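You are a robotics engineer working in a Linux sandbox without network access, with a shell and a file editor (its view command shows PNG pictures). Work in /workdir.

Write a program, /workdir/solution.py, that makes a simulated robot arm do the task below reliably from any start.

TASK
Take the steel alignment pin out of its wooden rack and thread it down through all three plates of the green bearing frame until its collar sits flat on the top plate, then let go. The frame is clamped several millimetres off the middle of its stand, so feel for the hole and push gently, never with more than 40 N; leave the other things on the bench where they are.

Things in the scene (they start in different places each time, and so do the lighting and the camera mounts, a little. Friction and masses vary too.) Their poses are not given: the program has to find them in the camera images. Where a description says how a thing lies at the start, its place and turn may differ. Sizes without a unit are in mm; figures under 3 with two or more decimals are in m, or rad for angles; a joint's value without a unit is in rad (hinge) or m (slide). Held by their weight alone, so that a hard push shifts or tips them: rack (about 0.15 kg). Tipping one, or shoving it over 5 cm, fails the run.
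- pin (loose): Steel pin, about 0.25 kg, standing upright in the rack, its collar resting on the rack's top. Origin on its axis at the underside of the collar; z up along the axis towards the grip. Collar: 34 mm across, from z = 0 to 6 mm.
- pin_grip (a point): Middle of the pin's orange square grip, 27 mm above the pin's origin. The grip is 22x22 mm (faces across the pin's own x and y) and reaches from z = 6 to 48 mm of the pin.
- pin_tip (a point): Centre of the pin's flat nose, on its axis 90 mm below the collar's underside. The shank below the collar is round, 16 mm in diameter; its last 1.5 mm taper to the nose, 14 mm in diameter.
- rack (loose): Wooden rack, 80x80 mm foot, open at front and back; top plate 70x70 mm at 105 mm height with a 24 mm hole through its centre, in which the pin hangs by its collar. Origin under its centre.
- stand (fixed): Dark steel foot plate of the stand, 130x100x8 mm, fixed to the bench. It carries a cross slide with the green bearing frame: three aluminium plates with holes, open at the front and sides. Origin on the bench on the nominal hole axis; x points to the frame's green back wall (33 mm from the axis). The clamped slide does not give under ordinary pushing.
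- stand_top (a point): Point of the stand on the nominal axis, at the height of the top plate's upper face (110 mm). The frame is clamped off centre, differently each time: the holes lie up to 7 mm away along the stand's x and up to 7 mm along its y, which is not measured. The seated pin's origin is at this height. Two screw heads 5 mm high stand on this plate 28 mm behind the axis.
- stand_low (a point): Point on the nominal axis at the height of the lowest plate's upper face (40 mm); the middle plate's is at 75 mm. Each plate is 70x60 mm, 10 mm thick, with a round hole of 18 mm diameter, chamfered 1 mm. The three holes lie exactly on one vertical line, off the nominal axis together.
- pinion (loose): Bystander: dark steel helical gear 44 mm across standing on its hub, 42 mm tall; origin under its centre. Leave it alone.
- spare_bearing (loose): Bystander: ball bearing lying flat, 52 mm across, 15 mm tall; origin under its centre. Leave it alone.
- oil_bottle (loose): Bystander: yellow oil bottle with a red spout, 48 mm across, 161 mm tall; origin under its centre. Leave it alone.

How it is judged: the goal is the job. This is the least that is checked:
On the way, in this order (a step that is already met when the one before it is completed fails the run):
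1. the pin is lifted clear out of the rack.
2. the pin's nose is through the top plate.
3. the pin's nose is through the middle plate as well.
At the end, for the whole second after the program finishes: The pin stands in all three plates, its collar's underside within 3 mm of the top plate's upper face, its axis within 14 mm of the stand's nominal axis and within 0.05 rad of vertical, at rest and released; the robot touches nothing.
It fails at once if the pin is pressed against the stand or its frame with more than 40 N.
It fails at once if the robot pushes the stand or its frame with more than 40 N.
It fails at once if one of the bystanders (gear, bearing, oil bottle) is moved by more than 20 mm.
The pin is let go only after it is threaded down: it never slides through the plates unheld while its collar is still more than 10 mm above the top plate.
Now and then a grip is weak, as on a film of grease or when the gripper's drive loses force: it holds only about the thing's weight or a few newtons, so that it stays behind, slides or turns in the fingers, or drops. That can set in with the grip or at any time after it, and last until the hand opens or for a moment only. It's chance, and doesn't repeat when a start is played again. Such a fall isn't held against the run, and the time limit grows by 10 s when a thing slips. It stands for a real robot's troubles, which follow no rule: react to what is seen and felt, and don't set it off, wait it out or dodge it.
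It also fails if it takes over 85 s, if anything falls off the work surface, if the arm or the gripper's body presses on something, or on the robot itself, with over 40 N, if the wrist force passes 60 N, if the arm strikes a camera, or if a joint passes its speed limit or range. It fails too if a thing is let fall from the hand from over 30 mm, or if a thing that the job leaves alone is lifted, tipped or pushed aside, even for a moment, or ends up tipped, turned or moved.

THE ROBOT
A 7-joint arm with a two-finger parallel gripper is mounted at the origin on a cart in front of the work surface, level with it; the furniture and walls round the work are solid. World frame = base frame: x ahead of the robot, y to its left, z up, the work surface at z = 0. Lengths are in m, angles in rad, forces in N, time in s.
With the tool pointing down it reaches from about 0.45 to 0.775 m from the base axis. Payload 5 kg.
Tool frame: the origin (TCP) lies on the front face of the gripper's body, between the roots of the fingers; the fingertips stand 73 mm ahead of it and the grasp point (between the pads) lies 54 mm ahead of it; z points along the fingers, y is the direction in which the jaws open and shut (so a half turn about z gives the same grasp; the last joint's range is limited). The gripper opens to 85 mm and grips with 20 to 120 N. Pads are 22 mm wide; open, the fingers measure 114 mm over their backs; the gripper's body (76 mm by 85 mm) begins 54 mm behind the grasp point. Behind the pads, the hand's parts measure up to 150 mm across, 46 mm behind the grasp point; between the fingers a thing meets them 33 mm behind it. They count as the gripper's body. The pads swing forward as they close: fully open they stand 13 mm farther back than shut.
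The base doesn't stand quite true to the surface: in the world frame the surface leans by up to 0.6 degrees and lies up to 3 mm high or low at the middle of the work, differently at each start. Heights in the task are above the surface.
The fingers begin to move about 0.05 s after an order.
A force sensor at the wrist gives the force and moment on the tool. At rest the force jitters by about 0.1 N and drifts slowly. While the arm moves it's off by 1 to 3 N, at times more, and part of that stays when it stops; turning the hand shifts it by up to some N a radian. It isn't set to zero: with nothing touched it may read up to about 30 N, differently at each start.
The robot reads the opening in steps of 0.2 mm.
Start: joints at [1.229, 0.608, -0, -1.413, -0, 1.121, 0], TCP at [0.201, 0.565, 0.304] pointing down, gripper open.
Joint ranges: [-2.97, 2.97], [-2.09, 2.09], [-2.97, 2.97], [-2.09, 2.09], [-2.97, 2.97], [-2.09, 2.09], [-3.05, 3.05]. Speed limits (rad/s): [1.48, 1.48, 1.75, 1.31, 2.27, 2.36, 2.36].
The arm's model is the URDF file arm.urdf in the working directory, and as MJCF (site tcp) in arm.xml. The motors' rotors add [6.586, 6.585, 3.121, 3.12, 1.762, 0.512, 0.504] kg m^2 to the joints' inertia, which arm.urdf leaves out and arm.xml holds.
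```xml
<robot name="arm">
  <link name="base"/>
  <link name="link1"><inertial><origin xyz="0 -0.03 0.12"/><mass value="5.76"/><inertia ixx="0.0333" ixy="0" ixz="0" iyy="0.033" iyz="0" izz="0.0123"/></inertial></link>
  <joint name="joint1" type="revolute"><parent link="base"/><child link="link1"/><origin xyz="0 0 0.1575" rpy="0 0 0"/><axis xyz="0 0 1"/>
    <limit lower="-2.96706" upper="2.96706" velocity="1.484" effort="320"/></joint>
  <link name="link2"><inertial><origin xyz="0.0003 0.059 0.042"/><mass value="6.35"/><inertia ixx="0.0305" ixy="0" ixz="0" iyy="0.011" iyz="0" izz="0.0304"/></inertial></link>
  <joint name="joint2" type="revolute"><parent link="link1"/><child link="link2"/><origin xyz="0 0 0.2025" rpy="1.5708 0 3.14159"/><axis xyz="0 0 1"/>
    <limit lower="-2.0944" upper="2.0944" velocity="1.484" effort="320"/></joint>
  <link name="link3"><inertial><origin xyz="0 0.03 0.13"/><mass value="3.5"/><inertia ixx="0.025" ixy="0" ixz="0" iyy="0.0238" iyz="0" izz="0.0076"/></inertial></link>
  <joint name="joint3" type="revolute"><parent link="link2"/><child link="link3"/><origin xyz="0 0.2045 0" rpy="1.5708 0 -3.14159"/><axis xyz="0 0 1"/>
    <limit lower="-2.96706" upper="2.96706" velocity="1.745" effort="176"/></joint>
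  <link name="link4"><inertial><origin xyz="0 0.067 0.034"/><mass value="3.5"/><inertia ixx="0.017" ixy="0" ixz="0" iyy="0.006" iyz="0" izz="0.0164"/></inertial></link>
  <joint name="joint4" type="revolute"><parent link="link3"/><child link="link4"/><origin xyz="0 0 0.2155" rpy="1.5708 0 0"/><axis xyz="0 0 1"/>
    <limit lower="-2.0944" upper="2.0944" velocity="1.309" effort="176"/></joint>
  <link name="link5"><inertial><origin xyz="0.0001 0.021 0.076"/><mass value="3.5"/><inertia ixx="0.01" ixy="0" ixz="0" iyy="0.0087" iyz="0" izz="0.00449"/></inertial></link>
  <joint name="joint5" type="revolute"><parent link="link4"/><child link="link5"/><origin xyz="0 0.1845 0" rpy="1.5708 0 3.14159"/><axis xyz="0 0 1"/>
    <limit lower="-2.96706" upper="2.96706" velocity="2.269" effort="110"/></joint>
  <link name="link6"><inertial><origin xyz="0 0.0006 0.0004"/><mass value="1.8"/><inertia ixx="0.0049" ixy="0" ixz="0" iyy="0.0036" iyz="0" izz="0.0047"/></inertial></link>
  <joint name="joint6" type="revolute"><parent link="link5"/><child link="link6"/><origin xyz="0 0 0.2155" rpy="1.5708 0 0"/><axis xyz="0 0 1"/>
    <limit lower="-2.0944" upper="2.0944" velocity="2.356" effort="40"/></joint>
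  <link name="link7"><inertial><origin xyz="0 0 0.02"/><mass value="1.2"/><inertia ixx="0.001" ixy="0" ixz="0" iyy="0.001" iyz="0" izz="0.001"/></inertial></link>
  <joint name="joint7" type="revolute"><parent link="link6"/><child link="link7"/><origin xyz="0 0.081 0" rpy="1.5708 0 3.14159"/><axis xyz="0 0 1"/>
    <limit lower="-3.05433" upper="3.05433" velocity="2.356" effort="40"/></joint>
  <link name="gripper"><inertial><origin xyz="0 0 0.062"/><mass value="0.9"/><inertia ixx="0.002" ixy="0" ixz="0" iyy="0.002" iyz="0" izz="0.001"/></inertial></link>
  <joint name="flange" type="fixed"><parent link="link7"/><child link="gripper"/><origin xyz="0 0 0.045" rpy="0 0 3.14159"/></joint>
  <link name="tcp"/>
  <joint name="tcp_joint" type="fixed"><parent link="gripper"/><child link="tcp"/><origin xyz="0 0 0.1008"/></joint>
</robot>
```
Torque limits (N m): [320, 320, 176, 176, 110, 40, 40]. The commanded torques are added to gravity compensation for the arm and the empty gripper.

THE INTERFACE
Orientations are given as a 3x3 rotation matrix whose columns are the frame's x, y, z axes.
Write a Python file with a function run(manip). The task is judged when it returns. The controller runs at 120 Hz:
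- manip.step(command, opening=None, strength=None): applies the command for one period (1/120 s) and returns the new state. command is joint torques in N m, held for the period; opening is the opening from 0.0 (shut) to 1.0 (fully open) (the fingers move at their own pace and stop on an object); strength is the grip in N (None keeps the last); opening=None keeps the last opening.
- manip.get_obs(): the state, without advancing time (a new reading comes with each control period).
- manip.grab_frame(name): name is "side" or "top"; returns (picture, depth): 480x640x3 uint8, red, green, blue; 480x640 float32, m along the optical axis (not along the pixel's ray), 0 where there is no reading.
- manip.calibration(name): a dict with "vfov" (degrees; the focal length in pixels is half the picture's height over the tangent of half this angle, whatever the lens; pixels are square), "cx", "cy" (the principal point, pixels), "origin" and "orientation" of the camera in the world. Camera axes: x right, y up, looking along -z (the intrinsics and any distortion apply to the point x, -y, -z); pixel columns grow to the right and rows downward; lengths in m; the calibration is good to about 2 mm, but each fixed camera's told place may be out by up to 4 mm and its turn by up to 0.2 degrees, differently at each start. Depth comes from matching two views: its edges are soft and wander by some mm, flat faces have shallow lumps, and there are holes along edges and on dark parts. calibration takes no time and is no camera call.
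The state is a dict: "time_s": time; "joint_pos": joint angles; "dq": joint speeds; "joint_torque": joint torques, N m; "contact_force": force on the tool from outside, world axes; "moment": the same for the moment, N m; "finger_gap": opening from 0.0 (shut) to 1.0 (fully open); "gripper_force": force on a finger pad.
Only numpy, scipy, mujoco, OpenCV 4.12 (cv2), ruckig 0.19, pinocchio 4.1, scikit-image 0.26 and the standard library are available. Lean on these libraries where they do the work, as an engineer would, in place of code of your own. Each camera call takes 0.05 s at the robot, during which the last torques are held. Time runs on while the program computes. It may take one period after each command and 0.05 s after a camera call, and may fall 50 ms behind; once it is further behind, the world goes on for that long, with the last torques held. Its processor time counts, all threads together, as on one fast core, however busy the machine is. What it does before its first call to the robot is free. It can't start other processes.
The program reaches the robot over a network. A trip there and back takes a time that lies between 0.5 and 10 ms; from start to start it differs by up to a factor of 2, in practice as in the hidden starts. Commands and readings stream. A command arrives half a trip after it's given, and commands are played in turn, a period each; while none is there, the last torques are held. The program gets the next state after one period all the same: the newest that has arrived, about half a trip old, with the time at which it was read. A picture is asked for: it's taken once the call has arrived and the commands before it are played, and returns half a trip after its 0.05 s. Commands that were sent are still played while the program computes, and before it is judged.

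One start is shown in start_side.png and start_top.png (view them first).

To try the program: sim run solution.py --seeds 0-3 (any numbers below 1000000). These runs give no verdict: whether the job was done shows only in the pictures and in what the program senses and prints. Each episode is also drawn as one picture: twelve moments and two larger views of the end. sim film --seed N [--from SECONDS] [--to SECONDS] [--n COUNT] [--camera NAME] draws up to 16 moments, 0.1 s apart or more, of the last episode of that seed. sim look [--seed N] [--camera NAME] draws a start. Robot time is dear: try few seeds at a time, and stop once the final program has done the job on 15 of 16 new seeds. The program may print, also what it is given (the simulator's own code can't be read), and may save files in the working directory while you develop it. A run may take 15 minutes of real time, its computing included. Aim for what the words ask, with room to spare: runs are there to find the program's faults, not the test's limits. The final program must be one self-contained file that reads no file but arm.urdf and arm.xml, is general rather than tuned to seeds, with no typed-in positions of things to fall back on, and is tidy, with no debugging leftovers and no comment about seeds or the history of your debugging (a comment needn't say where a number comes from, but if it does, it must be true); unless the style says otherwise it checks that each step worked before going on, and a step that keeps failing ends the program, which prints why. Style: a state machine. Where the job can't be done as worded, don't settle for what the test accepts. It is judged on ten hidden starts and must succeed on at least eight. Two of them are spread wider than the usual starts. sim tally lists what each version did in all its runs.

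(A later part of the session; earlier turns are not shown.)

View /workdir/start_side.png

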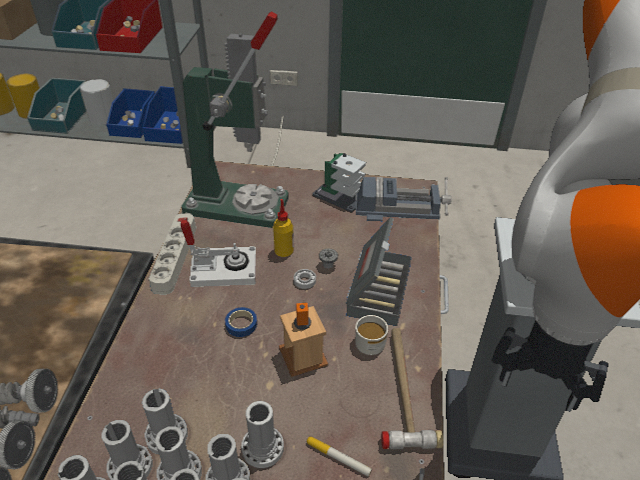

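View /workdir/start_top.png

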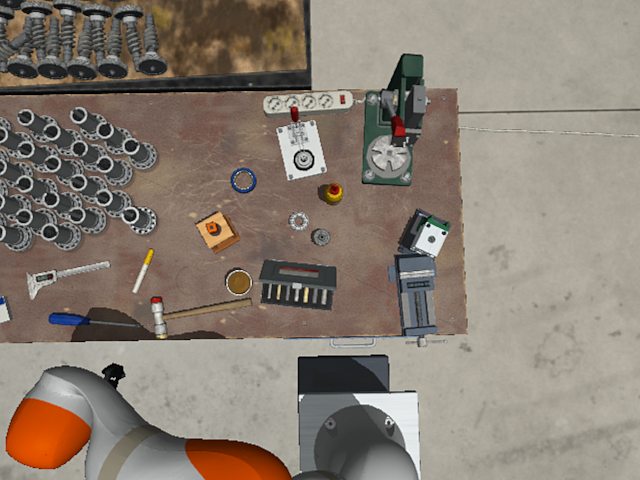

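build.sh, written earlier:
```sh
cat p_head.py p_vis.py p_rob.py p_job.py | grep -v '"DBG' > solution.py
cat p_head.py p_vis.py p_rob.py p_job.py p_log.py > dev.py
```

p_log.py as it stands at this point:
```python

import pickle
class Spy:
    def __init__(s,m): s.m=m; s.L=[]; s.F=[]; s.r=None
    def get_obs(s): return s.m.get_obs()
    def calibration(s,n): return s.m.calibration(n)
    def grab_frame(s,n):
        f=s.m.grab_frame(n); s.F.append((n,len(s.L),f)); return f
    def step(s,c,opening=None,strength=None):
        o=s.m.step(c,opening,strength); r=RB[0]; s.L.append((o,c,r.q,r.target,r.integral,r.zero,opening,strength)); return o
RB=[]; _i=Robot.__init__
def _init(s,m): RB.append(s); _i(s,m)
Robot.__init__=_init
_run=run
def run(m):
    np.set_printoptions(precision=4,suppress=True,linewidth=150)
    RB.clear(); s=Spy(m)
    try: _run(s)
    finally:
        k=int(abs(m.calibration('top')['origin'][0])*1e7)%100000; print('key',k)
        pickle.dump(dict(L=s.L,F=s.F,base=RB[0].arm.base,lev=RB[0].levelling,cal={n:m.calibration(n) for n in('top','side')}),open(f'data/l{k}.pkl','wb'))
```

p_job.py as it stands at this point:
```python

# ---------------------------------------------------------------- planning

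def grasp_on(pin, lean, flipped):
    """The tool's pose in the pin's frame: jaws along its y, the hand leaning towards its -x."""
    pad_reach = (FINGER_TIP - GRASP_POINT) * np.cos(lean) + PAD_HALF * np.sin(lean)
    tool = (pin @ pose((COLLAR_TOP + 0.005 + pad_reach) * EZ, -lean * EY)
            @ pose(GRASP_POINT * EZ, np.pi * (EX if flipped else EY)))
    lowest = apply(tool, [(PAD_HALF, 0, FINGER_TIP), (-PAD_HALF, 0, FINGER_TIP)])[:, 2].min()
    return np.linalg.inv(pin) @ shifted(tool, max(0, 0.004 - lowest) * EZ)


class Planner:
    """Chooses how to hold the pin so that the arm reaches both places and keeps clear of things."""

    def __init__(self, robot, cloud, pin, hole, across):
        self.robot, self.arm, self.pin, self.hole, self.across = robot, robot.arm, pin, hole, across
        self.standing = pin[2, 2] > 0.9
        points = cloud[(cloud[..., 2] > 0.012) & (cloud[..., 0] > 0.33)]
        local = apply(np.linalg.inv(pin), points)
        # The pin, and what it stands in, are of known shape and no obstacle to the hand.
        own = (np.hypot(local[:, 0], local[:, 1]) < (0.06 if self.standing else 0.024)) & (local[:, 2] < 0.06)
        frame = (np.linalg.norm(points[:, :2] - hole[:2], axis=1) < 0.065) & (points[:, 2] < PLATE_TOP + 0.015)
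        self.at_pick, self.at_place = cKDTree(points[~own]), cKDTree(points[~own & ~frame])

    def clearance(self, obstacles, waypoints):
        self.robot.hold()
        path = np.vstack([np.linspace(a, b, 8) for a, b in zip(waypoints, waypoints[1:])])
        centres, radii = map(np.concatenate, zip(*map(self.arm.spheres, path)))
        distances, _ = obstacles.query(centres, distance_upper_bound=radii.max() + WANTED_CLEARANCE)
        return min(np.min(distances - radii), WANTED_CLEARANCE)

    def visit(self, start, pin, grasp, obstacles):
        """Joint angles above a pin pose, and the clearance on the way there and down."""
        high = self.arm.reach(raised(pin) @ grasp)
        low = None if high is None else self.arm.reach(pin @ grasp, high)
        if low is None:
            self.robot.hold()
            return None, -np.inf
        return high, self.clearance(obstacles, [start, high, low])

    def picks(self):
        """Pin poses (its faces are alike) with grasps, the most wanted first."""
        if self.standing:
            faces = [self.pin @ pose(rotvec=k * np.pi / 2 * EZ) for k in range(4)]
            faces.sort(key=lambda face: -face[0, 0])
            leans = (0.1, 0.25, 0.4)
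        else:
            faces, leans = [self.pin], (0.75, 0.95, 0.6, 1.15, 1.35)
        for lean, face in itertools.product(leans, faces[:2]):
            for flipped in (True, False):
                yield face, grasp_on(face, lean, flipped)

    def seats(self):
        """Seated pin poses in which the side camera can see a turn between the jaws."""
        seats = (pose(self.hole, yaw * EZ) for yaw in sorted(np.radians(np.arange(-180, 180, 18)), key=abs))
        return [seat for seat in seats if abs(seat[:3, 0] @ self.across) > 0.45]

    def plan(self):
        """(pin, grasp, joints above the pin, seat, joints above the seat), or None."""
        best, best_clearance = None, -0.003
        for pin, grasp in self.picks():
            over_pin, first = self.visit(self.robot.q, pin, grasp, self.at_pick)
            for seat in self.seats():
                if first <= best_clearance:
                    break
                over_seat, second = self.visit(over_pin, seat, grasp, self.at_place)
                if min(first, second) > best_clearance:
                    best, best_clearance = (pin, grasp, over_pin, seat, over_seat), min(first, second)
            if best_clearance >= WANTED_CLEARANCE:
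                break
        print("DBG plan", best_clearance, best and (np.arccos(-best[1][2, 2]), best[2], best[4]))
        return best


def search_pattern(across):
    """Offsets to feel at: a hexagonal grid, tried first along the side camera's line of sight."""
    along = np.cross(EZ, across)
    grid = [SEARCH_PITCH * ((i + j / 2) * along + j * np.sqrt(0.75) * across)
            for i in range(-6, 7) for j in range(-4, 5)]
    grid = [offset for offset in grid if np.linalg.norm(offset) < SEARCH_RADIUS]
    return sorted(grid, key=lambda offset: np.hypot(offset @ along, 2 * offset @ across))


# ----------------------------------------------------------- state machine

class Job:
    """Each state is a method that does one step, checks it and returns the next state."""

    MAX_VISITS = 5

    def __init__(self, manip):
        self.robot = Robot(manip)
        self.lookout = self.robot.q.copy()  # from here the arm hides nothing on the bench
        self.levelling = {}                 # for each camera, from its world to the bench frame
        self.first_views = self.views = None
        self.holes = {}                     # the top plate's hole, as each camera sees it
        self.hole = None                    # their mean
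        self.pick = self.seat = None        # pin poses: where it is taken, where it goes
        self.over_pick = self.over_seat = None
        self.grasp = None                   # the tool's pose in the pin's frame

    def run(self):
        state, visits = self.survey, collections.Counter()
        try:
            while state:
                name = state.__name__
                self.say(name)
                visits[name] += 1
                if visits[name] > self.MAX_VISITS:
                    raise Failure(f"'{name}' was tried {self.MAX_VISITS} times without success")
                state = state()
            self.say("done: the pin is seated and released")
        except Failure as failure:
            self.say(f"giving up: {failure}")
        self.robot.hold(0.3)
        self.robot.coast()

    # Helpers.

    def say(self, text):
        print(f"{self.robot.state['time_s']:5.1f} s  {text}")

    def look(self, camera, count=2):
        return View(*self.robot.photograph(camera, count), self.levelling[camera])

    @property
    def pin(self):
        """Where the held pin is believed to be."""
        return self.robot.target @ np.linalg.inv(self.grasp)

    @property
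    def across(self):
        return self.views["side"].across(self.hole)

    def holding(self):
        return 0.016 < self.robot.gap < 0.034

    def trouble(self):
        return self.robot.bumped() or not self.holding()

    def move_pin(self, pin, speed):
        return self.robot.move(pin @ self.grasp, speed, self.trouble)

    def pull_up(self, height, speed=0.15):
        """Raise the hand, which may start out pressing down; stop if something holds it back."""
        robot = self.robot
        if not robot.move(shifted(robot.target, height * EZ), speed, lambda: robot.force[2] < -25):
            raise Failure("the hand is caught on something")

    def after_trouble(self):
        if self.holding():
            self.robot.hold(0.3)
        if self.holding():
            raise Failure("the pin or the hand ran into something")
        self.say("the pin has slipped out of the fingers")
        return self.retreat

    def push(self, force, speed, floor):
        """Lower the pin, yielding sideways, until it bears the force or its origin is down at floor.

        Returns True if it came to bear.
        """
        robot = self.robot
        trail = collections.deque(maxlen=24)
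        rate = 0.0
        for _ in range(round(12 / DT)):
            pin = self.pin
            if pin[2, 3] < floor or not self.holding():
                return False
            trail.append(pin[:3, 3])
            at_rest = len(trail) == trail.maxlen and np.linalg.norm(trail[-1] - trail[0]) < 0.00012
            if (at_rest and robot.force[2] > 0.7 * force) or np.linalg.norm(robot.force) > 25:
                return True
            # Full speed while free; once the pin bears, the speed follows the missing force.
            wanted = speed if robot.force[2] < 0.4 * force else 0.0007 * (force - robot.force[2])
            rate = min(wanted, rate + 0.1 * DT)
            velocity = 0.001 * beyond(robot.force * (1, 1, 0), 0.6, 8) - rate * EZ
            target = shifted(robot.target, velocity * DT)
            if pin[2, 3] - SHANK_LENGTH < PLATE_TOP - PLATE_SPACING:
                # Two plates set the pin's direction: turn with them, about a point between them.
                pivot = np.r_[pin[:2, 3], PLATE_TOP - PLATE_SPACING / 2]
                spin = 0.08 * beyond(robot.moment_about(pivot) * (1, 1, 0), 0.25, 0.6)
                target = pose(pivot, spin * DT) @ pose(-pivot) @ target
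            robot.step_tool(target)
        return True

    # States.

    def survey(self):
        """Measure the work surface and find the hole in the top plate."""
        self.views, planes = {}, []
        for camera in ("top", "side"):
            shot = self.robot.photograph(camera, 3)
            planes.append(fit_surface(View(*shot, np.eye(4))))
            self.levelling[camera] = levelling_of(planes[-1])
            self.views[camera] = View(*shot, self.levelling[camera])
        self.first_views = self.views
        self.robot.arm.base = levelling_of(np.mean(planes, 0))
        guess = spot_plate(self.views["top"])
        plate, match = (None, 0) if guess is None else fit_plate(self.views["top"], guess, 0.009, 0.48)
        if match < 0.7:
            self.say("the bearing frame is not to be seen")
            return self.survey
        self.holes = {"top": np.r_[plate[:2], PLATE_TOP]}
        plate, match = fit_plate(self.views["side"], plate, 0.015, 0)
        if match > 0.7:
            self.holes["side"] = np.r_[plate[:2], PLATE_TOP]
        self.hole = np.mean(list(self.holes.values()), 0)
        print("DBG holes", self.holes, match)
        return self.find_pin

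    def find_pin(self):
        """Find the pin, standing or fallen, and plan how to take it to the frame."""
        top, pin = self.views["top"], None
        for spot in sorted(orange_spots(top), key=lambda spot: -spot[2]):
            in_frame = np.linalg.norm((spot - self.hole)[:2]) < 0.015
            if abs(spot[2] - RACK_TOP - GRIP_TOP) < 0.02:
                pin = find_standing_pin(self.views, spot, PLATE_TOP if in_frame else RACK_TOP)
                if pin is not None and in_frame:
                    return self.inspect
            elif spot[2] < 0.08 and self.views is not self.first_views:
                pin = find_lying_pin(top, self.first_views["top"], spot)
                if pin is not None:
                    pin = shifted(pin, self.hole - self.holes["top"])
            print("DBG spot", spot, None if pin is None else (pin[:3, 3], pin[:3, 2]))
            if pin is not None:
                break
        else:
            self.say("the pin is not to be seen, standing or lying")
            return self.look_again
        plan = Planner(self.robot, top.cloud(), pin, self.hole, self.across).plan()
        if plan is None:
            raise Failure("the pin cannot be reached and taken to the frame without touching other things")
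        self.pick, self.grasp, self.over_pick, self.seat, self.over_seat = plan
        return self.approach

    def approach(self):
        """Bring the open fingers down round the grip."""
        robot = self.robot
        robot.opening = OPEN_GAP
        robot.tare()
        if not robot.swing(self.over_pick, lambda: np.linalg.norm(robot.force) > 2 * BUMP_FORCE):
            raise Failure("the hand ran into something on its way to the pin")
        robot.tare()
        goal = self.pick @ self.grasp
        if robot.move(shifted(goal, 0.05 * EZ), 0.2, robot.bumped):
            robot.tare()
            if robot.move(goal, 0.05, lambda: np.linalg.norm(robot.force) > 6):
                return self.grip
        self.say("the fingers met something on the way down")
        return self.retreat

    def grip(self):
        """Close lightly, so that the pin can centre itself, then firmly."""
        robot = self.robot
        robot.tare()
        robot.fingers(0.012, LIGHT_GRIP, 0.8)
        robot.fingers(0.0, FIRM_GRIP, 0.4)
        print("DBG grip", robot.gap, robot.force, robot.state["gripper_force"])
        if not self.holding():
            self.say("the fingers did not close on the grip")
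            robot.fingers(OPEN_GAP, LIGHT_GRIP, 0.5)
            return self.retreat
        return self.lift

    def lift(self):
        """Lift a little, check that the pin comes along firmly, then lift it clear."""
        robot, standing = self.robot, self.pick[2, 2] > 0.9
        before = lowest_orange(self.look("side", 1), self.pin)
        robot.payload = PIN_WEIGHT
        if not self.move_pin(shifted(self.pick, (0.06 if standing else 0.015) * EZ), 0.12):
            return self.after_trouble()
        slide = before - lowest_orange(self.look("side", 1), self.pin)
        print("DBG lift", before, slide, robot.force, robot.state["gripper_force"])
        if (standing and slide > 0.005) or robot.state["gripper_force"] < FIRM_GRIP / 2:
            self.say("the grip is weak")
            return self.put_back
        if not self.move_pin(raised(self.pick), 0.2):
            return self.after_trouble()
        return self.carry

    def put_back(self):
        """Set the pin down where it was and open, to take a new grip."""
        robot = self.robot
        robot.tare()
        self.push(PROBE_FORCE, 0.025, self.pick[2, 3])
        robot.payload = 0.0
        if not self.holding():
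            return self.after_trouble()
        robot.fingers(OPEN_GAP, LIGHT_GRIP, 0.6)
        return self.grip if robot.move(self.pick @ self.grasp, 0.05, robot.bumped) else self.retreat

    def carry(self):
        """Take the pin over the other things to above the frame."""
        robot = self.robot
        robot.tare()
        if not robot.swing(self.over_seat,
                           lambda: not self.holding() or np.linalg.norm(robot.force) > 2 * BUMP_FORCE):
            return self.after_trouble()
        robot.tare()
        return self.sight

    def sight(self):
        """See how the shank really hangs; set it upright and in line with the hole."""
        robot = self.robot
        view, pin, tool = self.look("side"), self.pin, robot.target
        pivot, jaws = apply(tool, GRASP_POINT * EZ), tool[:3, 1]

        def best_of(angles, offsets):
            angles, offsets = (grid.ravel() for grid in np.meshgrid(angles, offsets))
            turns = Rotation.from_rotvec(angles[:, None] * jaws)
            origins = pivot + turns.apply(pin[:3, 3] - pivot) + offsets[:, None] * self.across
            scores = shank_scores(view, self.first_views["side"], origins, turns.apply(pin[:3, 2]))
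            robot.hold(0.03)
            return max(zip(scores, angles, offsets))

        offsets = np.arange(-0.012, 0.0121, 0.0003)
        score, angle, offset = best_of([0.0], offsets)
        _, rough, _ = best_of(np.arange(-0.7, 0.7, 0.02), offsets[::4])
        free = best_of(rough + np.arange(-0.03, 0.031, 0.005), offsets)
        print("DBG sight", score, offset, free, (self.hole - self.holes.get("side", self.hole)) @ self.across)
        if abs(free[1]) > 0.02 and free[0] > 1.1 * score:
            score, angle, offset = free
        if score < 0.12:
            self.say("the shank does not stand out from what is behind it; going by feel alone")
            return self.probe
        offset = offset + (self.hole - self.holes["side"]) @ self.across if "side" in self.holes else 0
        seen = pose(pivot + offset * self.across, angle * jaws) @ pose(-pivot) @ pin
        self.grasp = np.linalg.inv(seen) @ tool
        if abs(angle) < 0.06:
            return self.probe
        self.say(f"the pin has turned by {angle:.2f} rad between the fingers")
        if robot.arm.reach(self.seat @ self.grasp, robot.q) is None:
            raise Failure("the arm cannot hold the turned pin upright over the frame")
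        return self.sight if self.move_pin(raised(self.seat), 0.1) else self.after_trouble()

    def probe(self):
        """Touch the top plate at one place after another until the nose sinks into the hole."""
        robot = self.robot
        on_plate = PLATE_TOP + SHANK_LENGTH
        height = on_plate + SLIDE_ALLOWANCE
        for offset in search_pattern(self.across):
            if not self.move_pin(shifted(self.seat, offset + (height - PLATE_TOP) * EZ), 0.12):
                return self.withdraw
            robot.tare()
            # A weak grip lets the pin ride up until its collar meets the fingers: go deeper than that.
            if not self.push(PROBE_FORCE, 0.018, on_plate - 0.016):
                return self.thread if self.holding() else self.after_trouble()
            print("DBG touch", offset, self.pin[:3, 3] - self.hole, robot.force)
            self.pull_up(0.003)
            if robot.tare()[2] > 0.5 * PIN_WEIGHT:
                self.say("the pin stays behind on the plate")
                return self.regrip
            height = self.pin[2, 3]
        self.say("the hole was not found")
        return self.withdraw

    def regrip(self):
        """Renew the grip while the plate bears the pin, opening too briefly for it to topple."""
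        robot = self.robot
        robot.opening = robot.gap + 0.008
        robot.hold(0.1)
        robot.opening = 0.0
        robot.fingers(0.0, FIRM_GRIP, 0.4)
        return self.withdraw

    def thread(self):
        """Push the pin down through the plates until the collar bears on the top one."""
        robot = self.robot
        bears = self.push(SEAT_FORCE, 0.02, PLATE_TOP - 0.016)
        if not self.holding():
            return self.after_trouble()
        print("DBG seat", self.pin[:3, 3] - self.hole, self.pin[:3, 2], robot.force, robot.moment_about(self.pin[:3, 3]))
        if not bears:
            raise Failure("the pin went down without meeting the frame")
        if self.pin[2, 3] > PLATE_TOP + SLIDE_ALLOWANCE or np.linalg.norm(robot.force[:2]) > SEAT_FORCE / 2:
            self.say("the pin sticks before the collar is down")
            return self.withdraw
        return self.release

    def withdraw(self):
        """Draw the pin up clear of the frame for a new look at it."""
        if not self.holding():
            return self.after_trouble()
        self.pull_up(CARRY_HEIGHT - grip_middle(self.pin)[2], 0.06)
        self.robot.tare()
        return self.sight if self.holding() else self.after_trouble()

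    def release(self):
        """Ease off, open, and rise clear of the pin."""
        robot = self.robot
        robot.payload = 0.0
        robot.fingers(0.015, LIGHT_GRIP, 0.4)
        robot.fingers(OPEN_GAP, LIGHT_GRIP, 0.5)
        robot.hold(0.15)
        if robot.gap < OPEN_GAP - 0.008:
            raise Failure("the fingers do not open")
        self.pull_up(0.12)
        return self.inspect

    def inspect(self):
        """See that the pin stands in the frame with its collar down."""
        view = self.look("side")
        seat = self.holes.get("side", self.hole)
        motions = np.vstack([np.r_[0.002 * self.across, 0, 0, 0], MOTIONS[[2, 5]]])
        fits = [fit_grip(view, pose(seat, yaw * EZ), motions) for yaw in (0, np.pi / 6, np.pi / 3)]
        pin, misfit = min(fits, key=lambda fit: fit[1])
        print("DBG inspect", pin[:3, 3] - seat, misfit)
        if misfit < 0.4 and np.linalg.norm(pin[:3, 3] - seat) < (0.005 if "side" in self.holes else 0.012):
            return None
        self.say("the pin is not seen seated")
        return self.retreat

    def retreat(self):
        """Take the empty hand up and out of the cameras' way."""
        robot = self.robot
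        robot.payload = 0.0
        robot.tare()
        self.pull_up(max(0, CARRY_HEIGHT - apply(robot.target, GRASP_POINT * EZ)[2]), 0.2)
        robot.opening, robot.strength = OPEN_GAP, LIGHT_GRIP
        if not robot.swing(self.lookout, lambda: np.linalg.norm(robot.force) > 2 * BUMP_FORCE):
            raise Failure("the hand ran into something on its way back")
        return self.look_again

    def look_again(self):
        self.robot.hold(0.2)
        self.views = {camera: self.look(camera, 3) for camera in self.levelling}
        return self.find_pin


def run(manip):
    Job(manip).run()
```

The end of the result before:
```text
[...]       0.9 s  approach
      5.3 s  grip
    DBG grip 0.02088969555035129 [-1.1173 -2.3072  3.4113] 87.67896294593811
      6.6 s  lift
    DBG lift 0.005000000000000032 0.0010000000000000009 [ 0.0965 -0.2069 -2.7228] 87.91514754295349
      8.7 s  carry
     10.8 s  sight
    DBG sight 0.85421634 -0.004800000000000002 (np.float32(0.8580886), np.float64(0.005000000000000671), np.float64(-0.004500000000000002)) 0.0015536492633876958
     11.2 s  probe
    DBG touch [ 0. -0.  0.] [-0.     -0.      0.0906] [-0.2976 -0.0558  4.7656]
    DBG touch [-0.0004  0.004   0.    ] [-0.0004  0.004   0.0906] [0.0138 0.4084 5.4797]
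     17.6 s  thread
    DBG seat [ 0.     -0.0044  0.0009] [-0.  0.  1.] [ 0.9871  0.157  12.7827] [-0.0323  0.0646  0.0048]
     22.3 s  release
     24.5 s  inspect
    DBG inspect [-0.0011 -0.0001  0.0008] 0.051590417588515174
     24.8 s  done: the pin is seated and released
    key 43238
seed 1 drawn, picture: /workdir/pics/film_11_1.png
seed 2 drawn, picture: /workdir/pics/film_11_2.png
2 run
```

```bash
cd /workdir; sed -i 's/^SENSOR_BACK = .*/SENSOR_BACK = 0.146                      # moments are read about this point behind the TCP/' p_head.py
python3 - <<'E'
s=open('p_log.py').read()
s=s.replace("lev=RB[0].levelling","lev=JB[0].levelling").replace("_run=run\n","JB=[]\ndef _run(m):\n    JB[:]=[Job(m)]; JB[0].run()\n")
open('p_log.py','w').write(s)
E
sh build.sh; wc -l solution.py; sim run dev.py --seeds 3-10 | sed 's/np.float..//g; s/array//g' | cut -c1-190
```

```text
983 solution.py
seed 3: ran (24.67 s, 0.41 s of it while the program computed)
  peaks (forces smoothed over 0.04 s; joint_speed as a share of its limit): {'wrist_N': 10.94, 'joint_speed': 0.45}
  printed:
      0.0 s  survey
    DBG holes {'top': ([ 0.5423, -0.1847,  0.11  ]), 'side': ([ 0.5411, -0.1813,  0.11  ])} 0.9085292468054476
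      0.7 s  find_pin
    DBG spot [0.5699 0.2124 0.1504] (([0.5712, 0.2132, 0.105 ]), ([0., 0., 1.]))
    DBG plan 0.02 ((0.09999999999999945), ([ 0.3801,  0.5012,  0.    , -1.4091, -0.0495,  1.1319,  0.4371]), ([-0.3449,  0.4137,  0.    , -1.5398,  0.0409,  1.0852, -0.3622]))
      0.9 s  approach
      5.5 s  grip
    DBG grip 0.02088969555035129 [-0.9369  0.9849  3.5434] 87.82051920890808
      6.8 s  lift
    DBG lift 0.006 0.0 [-0.2193 -0.0861 -2.618 ] 87.93945550918579
      9.0 s  carry
     11.0 s  sight
    DBG sight 0.5539956 0.0005999999999999964 ((0.55650604), (0.005000000000000688), (0.0008999999999999963)) -0.00043796969949292704
     11.3 s  probe
     15.6 s  thread
    DBG seat [-0.0008  0.0013 -0.0014] [ 0. -0.  1.] [ 0.6009  0.0219 12.491 ] [ 0.2133  0.1007 -0.0024]
     20.4 s  release
     22.6 s  inspect
    DBG inspect [-0.0011 -0.0001  0.0018] 0.058467517534420435
     22.9 s  done: the pin is seated and released
    key 71599
seed 4: ran (24.83 s, 0.33 s of it while the program computed)
  peaks (forces smoothed over 0.04 s; joint_speed as a share of its limit): {'wrist_N': 11.27, 'joint_speed': 0.45}
  printed:
      0.0 s  survey
    DBG holes {'top': ([ 0.6204, -0.0941,  0.11  ]), 'side': ([ 0.6264, -0.0929,  0.11  ])} 0.922918017618667
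      0.7 s  find_pin
    DBG spot [0.6174 0.3462 0.1509] (([0.6216, 0.3472, 0.105 ]), ([0., 0., 1.]))
    DBG plan 0.02 ((0.24999999999999975), ([ 0.5617,  0.695 ,  0.    , -1.1096, -0.1512,  1.1416,  0.6541]), ([-0.1652,  0.4771,  0.    , -1.4592,  0.0472,  0.967 , -0.1874]))
      1.4 s  approach
      5.8 s  grip
    DBG grip 0.02088969555035129 [-0.9077 -0.4199  3.9123] 87.23622679710388
      7.1 s  lift
    DBG lift 0.006 0.0 [ 0.1552 -0.0531 -2.7968] 87.42152452468872
      9.2 s  carry
     11.2 s  sight
    DBG sight 0.81357086 -0.0036000000000000025 ((0.81377864), (0.005000000000000671), (-0.0033000000000000026)) 0.003080100310322229
     11.6 s  probe
     15.4 s  thread
    DBG seat [ 0.0001 -0.0002  0.0007] [-0.0001  0.      1.    ] [ 1.0768 -0.2013 11.8866] [-0.1012  0.0681 -0.0011]
     20.7 s  release
     22.9 s  inspect
    DBG inspect [-0.0008 -0.0001  0.0001] 0.12180302297586161
     23.1 s  done: the pin is seated and released
    key 33015
seed 5: ran (34.32 s, 0.53 s of it while the program computed)
  peaks (forces smoothed over 0.04 s; joint_speed as a share of its limit): {'wrist_N': 10.93, 'joint_speed': 0.45}
  printed:
      0.0 s  survey
    DBG holes {'top': ([ 0.5545, -0.0647,  0.11  ]), 'side': ([ 0.5563, -0.064 ,  0.11  ])} 0.9114014515855847
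      0.7 s  find_pin
    DBG spot [0.6059 0.327  0.1495] (([0.6085, 0.3292, 0.105 ]), ([0., 0., 1.]))
    DBG plan 0.02 ((0.09999999999999834), ([ 0.4957,  0.7026,  0.    , -1.0797, -0.0102,  1.258 ,  0.1901]), ([-0.1316,  0.4001,  0.    , -1.5652,  0.0251,  1.08  , -0.1419]))
      0.9 s  approach
      5.4 s  grip
    DBG grip 0.021680971896955503 [-0.0326 -0.0821  1.4209] 17.96101838350296
      6.7 s  lift
      7.3 s  the pin has slipped out of the fingers
      7.3 s  retreat
     10.4 s  look_again
     11.3 s  find_pin
    DBG spot [0.6054 0.3271 0.149 ] (([0.6085, 0.3293, 0.105 ]), ([0., 0., 1.]))
    DBG plan 0.02 ((0.09999999999999945), ([ 0.4966,  0.703 ,  0.    , -1.079 , -0.0122,  1.2587,  0.2104]), ([-0.1316,  0.4001,  0.    , -1.5652,  0.0251,  1.08  , -0.1419]))
     11.4 s  approach
     15.8 s  grip
    DBG grip 0.02088969555035129 [-0.6211 -0.5105  3.093 ] 87.69601464271545
     17.1 s  lift
    DBG lift 0.006 0.0 [-0.231  -0.4623 -2.6854] 87.86474347114563
     19.3 s  carry
     21.2 s  sight
    DBG sight 0.94555366 -0.001500000000000003 ((0.95131356), (0.02000000000000069), (-3.469446951953614e-18)) 0.0008955953254321303
     21.5 s  probe
     25.3 s  thread
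    DBG seat [-0.0005 -0.0001  0.0002] [-0. -0.  1.] [ 0.9785 -0.0813 12.5598] [0.0957 0.0751 0.0271]
     30.1 s  release
     32.3 s  inspect
    DBG inspect [-0.0013 -0.0001  0.0008] 0.03809670155200044
     32.5 s  done: the pin is seated and released
    key 84042
seed 6: ran (26.27 s, 0.31 s of it while the program computed)
  peaks (forces smoothed over 0.04 s; joint_speed as a share of its limit): {'wrist_N': 11.48, 'joint_speed': 0.45}
  printed:
      0.0 s  survey
    DBG holes {'top': ([ 0.5246, -0.0279,  0.11  ]), 'side': ([ 0.5234, -0.0191,  0.11  ])} 0.9193661457284844
      0.7 s  find_pin
    DBG spot [0.6079 0.2753 0.1525] (([0.6094, 0.2803, 0.105 ]), ([0., 0., 1.]))
    DBG plan 0.02 ((0.09999999999999945), ([ 0.4284,  0.6517,  0.    , -1.15  ,  0.0031,  1.2422,  0.0004]), ([-0.0493,  0.3164,  0.    , -1.6578,  0.0075,  1.071 , -0.0524]))
      0.9 s  approach
      5.4 s  grip
    DBG grip 0.020731440281030442 [-0.7004 -0.9138  3.6785] 87.82919883728027
      6.7 s  lift
    DBG lift 0.006 0.0 [ 0.2437 -0.0408 -2.4148] 87.9417335987091
      8.9 s  carry
     10.7 s  sight
    DBG sight 0.88440096 0.0008999999999999963 ((0.8876338), (-0.009999999999999329), (-3.469446951953614e-18)) -0.0003033568074623559
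     11.0 s  probe
    DBG touch [ 0. -0.  0.] [-0.   -0.    0.09] [-0.6146 -0.2275  5.1276]
    DBG touch [-0.0003  0.004   0.    ] [-0.0003  0.004   0.0902] [-0.1715 -0.0019  4.5721]
     17.4 s  thread
    DBG seat [-0.0002 -0.0035  0.0004] [-0.  0.  1.] [ 0.5423 -0.0076 12.6822] [-0.0001  0.1894  0.0188]
     22.1 s  release
     24.3 s  inspect
    DBG inspect [-0.0007 -0.0001  0.0015] 0.030106114727668477
     24.5 s  done: the pin is seated and released
    key 78807
seed 7: ran (24.45 s, 0.33 s of it while the program computed)
  peaks (forces smoothed over 0.04 s; joint_speed as a share of its limit): {'wrist_N': 11.28, 'joint_speed': 0.45}
  printed:
      0.0 s  survey
    DBG holes {'top': ([0.5972, 0.0298, 0.11  ]), 'side': ([0.5954, 0.0314, 0.11  ])} 0.9316806580435005
      0.7 s  find_pin
    DBG spot [0.5665 0.3782 0.1521] (([0.5679, 0.3807, 0.105 ]), ([0., 0., 1.]))
    DBG plan 0.02 ((0.09999999999999834), ([ 0.5978,  0.6708,  0.    , -1.123 , -0.0232,  1.2421,  0.2698]), ([ 0.0452,  0.4689,  0.    , -1.4511,  0.0041,  1.1159,  0.044 ]))
      0.9 s  approach
      5.2 s  grip
    DBG grip 0.02088969555035129 [-0.466  -0.7918  3.7388] 87.78271436691284
      6.5 s  lift
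    DBG lift 0.006 0.0 [ 0.261   0.2111 -2.4794] 87.93366193771362
      8.7 s  carry
     10.4 s  sight
    DBG sight 0.87045723 0.0008999999999999963 ((0.87319493), (-0.019999999999999345), (-0.0009000000000000032)) -0.0008041681799472631
     10.8 s  probe
     14.7 s  thread
    DBG seat [-0.0003 -0.0006  0.0003] [-0.0001  0.      1.    ] [ 1.1133  0.1773 12.2817] [-0.0479 -0.0071 -0.0105]
     20.3 s  release
     22.5 s  inspect
    DBG inspect [-0.001  -0.0001  0.0002] 0.08504916712963448
     22.7 s  done: the pin is seated and released
    key 72147
seed 8: ran (23.5 s, 0.29 s of it while the program computed)
  peaks (forces smoothed over 0.04 s; joint_speed as a share of its limit): {'wrist_N': 11.11, 'joint_speed': 0.45}
  printed:
      0.0 s  survey
    DBG holes {'top': ([ 0.5196, -0.0686,  0.11  ]), 'side': ([ 0.519 , -0.0686,  0.11  ])} 0.9205972097269244
      0.7 s  find_pin
    DBG spot [0.5773 0.2418 0.1486] (([0.5773, 0.2417, 0.105 ]), ([0., 0., 1.]))
    DBG plan 0.02 ((0.09999999999999834), ([ 0.4154,  0.5544,  0.    , -1.3101, -0.0451,  1.1928,  0.4481]), ([-0.1348,  0.3174,  0.    , -1.6557,  0.0116,  1.0747, -0.14  ]))
      0.9 s  approach
      5.5 s  grip
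    DBG grip 0.0205731850117096 [-0.8123  0.3109  4.0729] 87.84888625144958
      6.8 s  lift
    DBG lift 0.006 0.0 [-0.1036 -0.0225 -2.473 ] 92.03657627105713
      8.9 s  carry
     10.7 s  sight
    DBG sight 0.8531196 0.0011999999999999962 ((0.8547797), (-0.004999999999999328), (0.0008999999999999963)) -0.00029905783075342095
     11.0 s  probe
     14.8 s  thread
    DBG seat [-0.0007  0.      0.0036] [0. 0. 1.] [ 0.3048  0.0434 12.5179] [ 0.0697 -0.1157 -0.0086]
     19.3 s  release
     21.6 s  inspect
    DBG inspect [-0.0007 -0.      0.0007] 0.06016080966011633
     21.8 s  done: the pin is seated and released
    key 24115
seed 9: ran (23.47 s, 0.34 s of it while the program computed)
  peaks (forces smoothed over 0.04 s; joint_speed as a share of its limit): {'wrist_N': 9.87, 'joint_speed': 0.45}
  printed:
      0.0 s  survey
    DBG holes {'top': ([ 0.6149, -0.1167,  0.11  ]), 'side': ([ 0.6139, -0.1163,  0.11  ])} 0.908648418055009
      0.7 s  find_pin
    DBG spot [0.5684 0.3262 0.149 ] (([0.5691, 0.3276, 0.105 ]), ([0., 0., 1.]))
    DBG plan 0.02 ((0.09999999999999945), ([ 0.5384,  0.6382,  0.    , -1.1969, -0.0438,  1.2253,  0.4746]), ([-0.1932,  0.5576,  0.    , -1.3266,  0.0176,  1.1675, -0.1994]))
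      0.9 s  approach
      5.3 s  grip
    DBG grip 0.02088969555035129 [-0.4978 -0.9429  3.8665] 87.61661767959595
      6.6 s  lift
    DBG lift 0.006 0.0 [-0.0273  0.0294 -2.8683] 87.85375714302063
      8.8 s  carry
     10.8 s  sight
    DBG sight 0.71751946 -0.0006000000000000033 ((0.72627485), (-0.014999999999999361), (-0.001500000000000003)) -0.0004500282951501354
     11.1 s  probe
     15.2 s  thread
    DBG seat [ 0.0002 -0.0008  0.0006] [-0.  0.  1.] [-1.0121  0.1905 13.223 ] [-0.1089  0.148  -0.0088]
     19.3 s  release
     21.5 s  inspect
    DBG inspect [-0.0006 -0.0001  0.0008] 0.09650167100041987
     21.8 s  done: the pin is seated and released
    key 48873
seed 10: ran (27.57 s, 0.32 s of it while the program computed)
  peaks (forces smoothed over 0.04 s; joint_speed as a share of its limit): {'wrist_N': 11.6, 'joint_speed': 0.45}
  printed:
      0.0 s  survey
    DBG holes {'top': ([ 0.6281, -0.1229,  0.11  ]), 'side': ([ 0.6284, -0.1207,  0.11  ])} 0.9082473306531212
      0.7 s  find_pin
    DBG spot [0.6044 0.1614 0.1488] (([0.6051, 0.1621, 0.105 ]), ([0., 0., 1.]))
    DBG plan 0.02 ((0.2500000000000002), ([ 0.3064,  0.4785,  0.    , -1.4495, -0.1304,  1.0025,  0.5556]), ([-0.2193,  0.501 ,  0.    , -1.4208,  0.0698,  0.9859, -0.2502]))
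      1.4 s  approach
      6.1 s  grip
    DBG grip 0.020731440281030442 [-0.9232 -0.8459  3.9736] 87.68672347068787
      7.4 s  lift
    DBG lift 0.006 0.0 [ 0.2135  0.1968 -2.099 ] 87.93219923973083
      9.6 s  carry
     11.3 s  sight
    DBG sight 0.50528884 -0.0003000000000000034 ((0.5063184), (-0.004999999999999314), (-0.0009000000000000032)) 0.00033854193290938444
     11.6 s  probe
    DBG touch [ 0. -0.  0.] [-0.      0.      0.0905] [-0.7044  0.1156  5.1716]
    DBG touch [-0.0006  0.004   0.    ] [-0.0006  0.004   0.0905] [-0.4547 -0.0577  5.0978]
     18.1 s  thread
    DBG seat [ 0.0002 -0.0039  0.0009] [0. 0. 1.] [ 1.0017 -0.2879 12.135 ] [-0.0782  0.079   0.0096]
     23.4 s  release
     25.6 s  inspect
    DBG inspect [-0.0004 -0.0001  0.0009] 0.059637899403435814
     25.8 s  done: the pin is seated and released
    key 11844
seed 3 drawn, picture: /workdir/pics/film_19_3.png
seed 4 drawn, picture: /workdir/pics/film_19_4.png
seed 5 drawn, picture: /workdir/pics/film_19_5.png
seed 6 drawn, picture: /workdir/pics/film_19_6.png
seed 7 drawn, picture: /workdir/pics/film_19_7.png
seed 8 drawn, picture: /workdir/pics/film_19_8.png
seed 9 drawn, picture: /workdir/pics/film_19_9.png
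seed 10 drawn, picture: /workdir/pics/film_19_10.png
8 run
```

```bash
cd /workdir; python3 plot.py 24115 11844
```

View /workdir/p.png

View /workdir/pics/film_19_4.png

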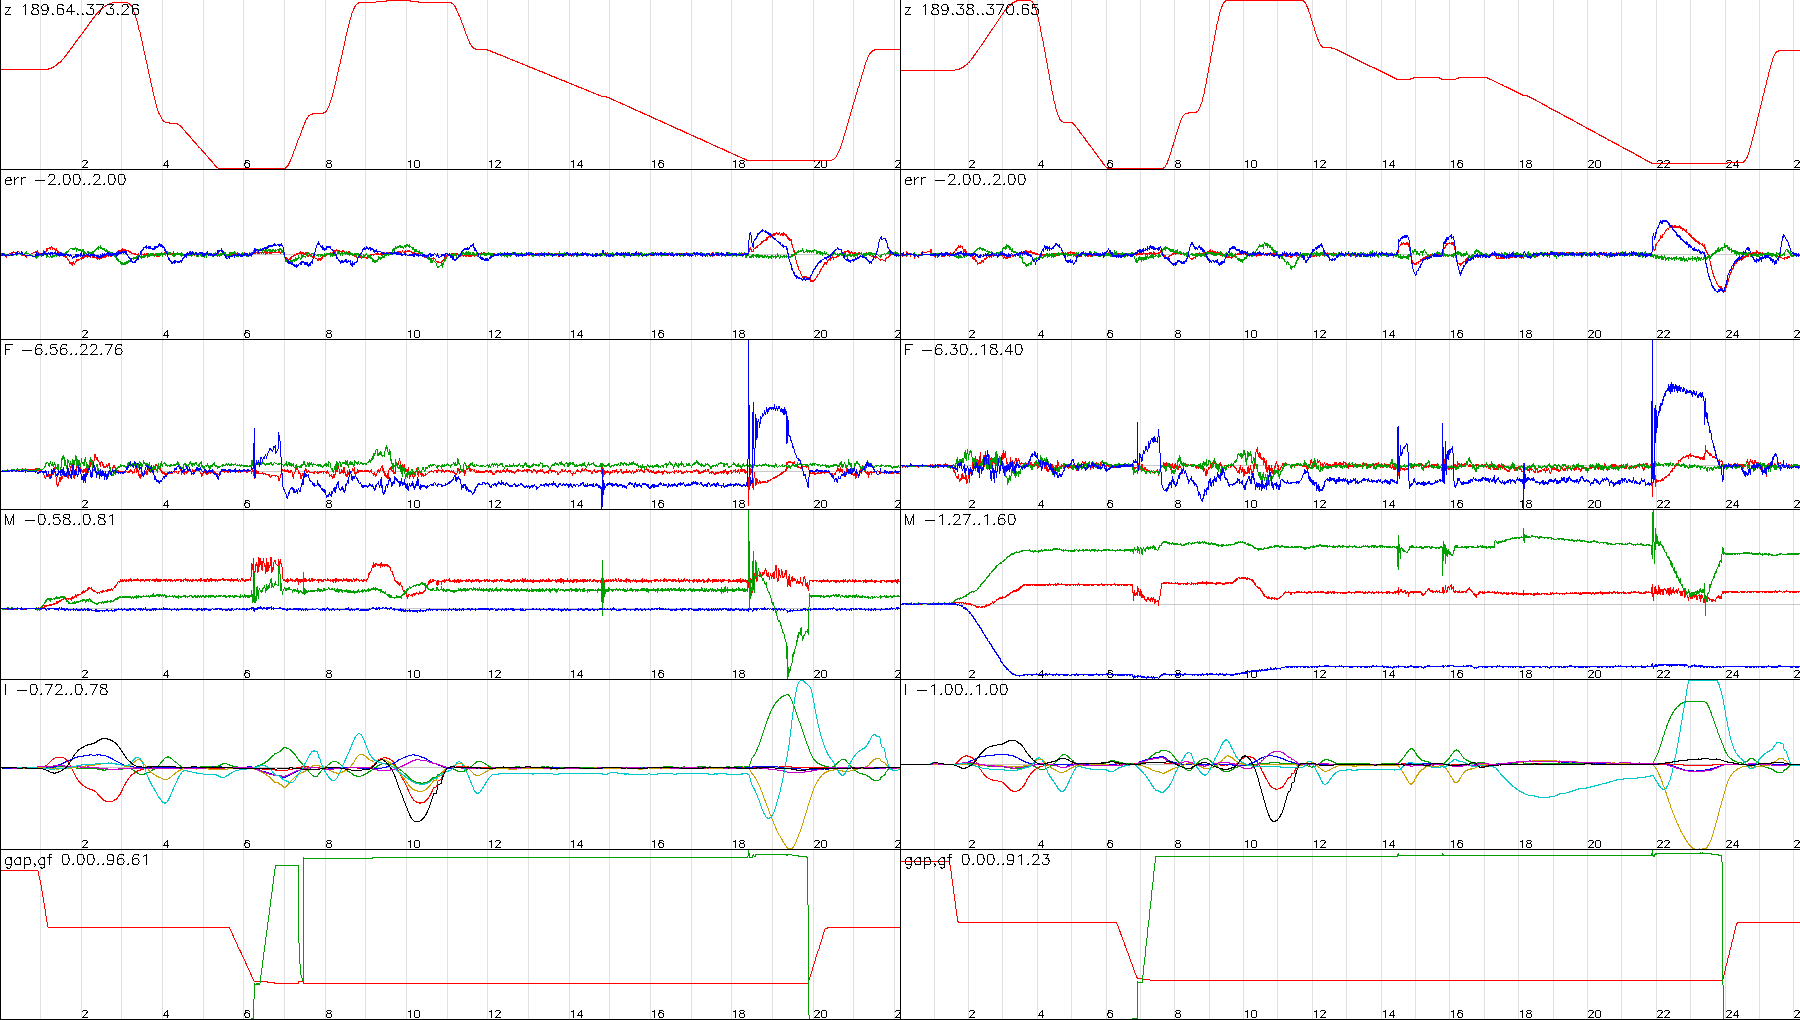

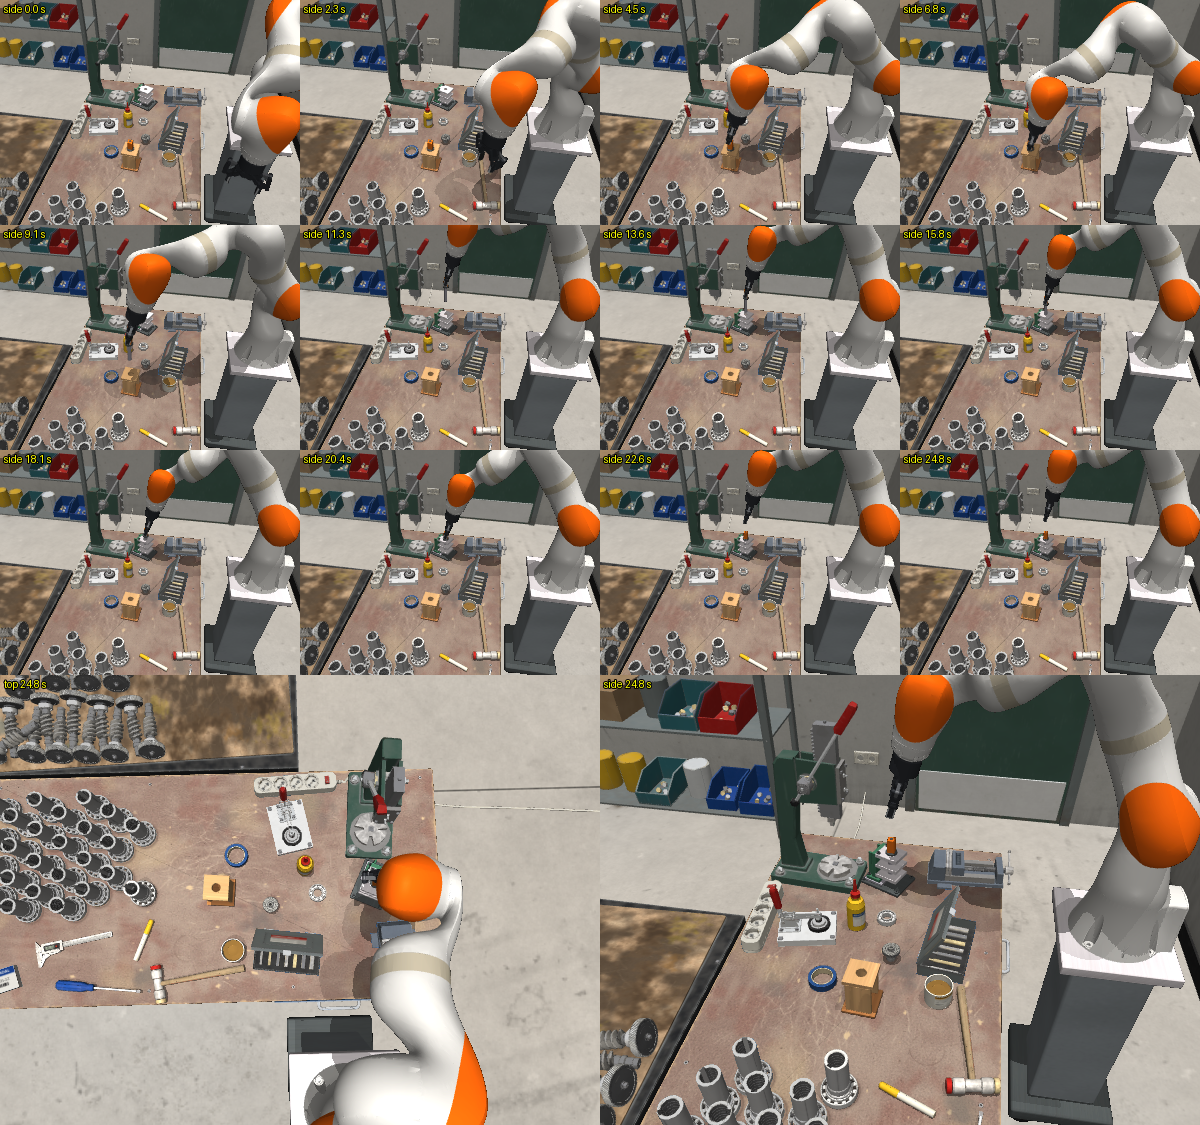

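```bash
cd /workdir; python3 - <<'E'
s=open('p_job.py').read()
s=s.replace("self.push(SEAT_FORCE, 0.02,","self.push(SEAT_FORCE, 0.012,")
s=s.replace('''            return self.retreat
        return self.lift
''','''            return self.retreat
        if self.weak():
            self.say("the grip is weak")
            return self.put_back
        return self.lift
''')
s=s.replace('or robot.state["gripper_force"] < FIRM_GRIP / 2:','or self.weak():')
s=s.replace('''    def trouble(self):''','''    def weak(self):
        return self.robot.state["gripper_force"] < FIRM_GRIP / 2

    def trouble(self):''')
s=s.replace("self.push(PROBE_FORCE, 0.025, self.pick[2, 3])","self.push(PROBE_FORCE, 0.02, self.pick[2, 3] + 0.001)")
open('p_job.py','w').write(s)
E
sh build.sh
cat > p_inj.py <<'E'

_step=Spy.step; _say=Job.say; ST={}
def say(s,t): ST.setdefault(t,s.robot.state['time_s']); _say(s,t)
Job.say=say
def step(s,c,opening=None,strength=None):
    if not s.L: ST.clear()
    if STATE in ST and DELAY<RB[0].state['time_s']-ST[STATE]<DELAY+LENGTH: opening=OPEN/85
    return _step(s,c,opening,strength)
Spy.step=step
E
(cat dev.py p_inj.py; echo "STATE,DELAY,LENGTH,OPEN='carry',0.65,0.25,25") > inj.py
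cat > f.sh <<'E'
sed 's/np.float..//g; s/array//g; s/(forces smoothed.*limit)//' | grep -v 'printed:\|DBG holes' | cut -c1-200
E
sim run inj.py --seeds 11-14 | sh f.sh
```

```text
seed 11: ran (16.05 s, 0.62 s of it while the program computed)
  peaks : {'wrist_N': 4.71, 'joint_speed': 0.45}
      0.0 s  survey
      0.7 s  find_pin
    DBG spot [0.6365 0.1842 0.148 ] (([0.6423, 0.1848, 0.105 ]), ([0., 0., 1.]))
    DBG plan 0.02 ((0.09999999999999834), ([ 0.3117,  0.6633,  0.    , -1.1548, -0.0743,  1.2484,  0.745 ]), ([-0.1514,  0.4123,  0.    , -1.5453,  0.0133,  1.0824, -0.1572]))
      1.0 s  approach
      5.7 s  grip
    DBG grip 0.02088969555035129 [-0.8907 -0.1832  2.6899] 87.82208204269409
      7.0 s  lift
    DBG lift 0.006 0.0 [-0.2086  0.3    -2.9428] 87.93975591659546
      9.2 s  carry
     10.3 s  the pin has slipped out of the fingers
     10.3 s  retreat
     13.1 s  look_again
     14.0 s  find_pin
    DBG spot [0.6986 0.0644 0.112 ] None
    DBG spot [0.6541 0.1839 0.0443] None
    DBG spot [0.4943 0.0248 0.0265] (([0.5283, 0.0319, 0.0323]), ([-0.8904, -0.1606, -0.4259]))
    DBG plan -0.003 None
     14.4 s  giving up: the pin cannot be reached and taken to the frame without touching other things
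    key 41890
seed 12: ran (15.84 s, 0.88 s of it while the program computed)
  peaks : {'wrist_N': 5.03, 'joint_speed': 0.45}
      0.0 s  survey
      0.7 s  find_pin
    DBG spot [0.6079 0.2953 0.1497] (([0.6084, 0.2962, 0.105 ]), ([0., 0., 1.]))
    DBG plan 0.02 ((0.09999999999999945), ([ 0.493 ,  0.6874,  0.    , -1.1003, -0.0916,  1.2918,  0.9643]), ([-0.1793,  0.3511,  0.    , -1.6165,  0.0168,  1.0678, -0.1868]))
      1.0 s  approach
      5.4 s  grip
    DBG grip 0.020731440281030442 [-0.7976 -1.4725  4.1969] 87.66752600669861
      6.7 s  lift
    DBG lift 0.006 0.0 [ 0.1389  0.0577 -2.7276] 87.95512318611145
      8.9 s  carry
     10.1 s  the pin has slipped out of the fingers
     10.1 s  retreat
     12.7 s  look_again
     13.5 s  find_pin
    DBG spot [0.6114 0.3012 0.0576] None
    DBG spot [0.4329 0.2958 0.0402] None
    DBG spot [0.6255 0.0347 0.0314] (([0.5994, 0.0453, 0.0171]), ([ 0.9442, -0.3268, -0.04  ]))
    DBG plan -0.003 None
     14.1 s  giving up: the pin cannot be reached and taken to the frame without touching other things
    key 35161
seed 13: ran (15.34 s, 0.69 s of it while the program computed)
  peaks : {'wrist_N': 7.29, 'joint_speed': 0.45}
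      0.0 s  survey
      0.7 s  find_pin
    DBG spot [0.5604 0.3556 0.1515] (([0.559 , 0.3575, 0.105 ]), ([0., 0., 1.]))
    DBG plan 0.02 ((0.09999999999999834), ([ 0.5912,  0.6536,  0.    , -1.1551, -0.0612,  1.2599,  0.7021]), ([-0.2977,  0.4763,  0.    , -1.4392,  0.0323,  1.1371, -0.3099]))
      1.0 s  approach
      5.4 s  grip
    DBG grip 0.020731440281030442 [-0.3641 -0.0186  3.318 ] 87.82879114151001
      6.7 s  lift
    DBG lift 0.006 0.0 [ 0.2712 -0.0259 -2.1891] 87.92423486709595
      8.8 s  carry
      9.9 s  the pin has slipped out of the fingers
      9.9 s  retreat
     12.4 s  look_again
     13.3 s  find_pin
    DBG spot [0.569  0.3658 0.0294] None
    DBG spot [0.5613 0.0346 0.0293] (([0.5853, 0.0389, 0.0168]), ([-0.9692, -0.2253,  0.0998]))
    DBG plan -0.003 None
     13.7 s  giving up: the pin cannot be reached and taken to the frame without touching other things
    key 8183
seed 14: ran (16.41 s, 0.66 s of it while the program computed)
  peaks : {'wrist_N': 3.91, 'joint_speed': 0.45}
      0.0 s  survey
      0.7 s  find_pin
    DBG spot [0.6434 0.1903 0.1515] (([0.6478, 0.1888, 0.105 ]), ([0., 0., 1.]))
    DBG plan 0.02 ((0.2500000000000002), ([ 0.3655,  0.6152,  0.    , -1.2461, -0.2134,  1.1203,  0.9254]), ([-0.1888,  0.4529,  0.    , -1.4968,  0.053 ,  0.9428, -0.2151]))
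      1.5 s  approach
      6.2 s  grip
    DBG grip 0.02088969555035129 [-1.5666 -0.8468  3.4196] 87.81272649765015
      7.5 s  lift
    DBG lift 0.006 0.0 [-0.0587 -0.2005 -2.0524] 87.92393803596497
      9.6 s  carry
     10.8 s  the pin has slipped out of the fingers
     10.8 s  retreat
     13.5 s  look_again
     14.4 s  find_pin
    DBG spot [0.464  0.2999 0.0374] None
    DBG spot [ 0.6886 -0.0613  0.0332] (([ 0.6885, -0.0361,  0.0169]), ([ 0.1668, -0.9858,  0.02  ]))
    DBG plan -0.003 None
     14.7 s  giving up: the pin cannot be reached and taken to the frame without touching other things
    key 11051
seed 11 drawn, picture: /workdir/pics/film_23_11.png
seed 12 drawn, picture: /workdir/pics/film_23_12.png
seed 13 drawn, picture: /workdir/pics/film_23_13.png
seed 14 drawn, picture: /workdir/pics/film_23_14.png
4 run
```

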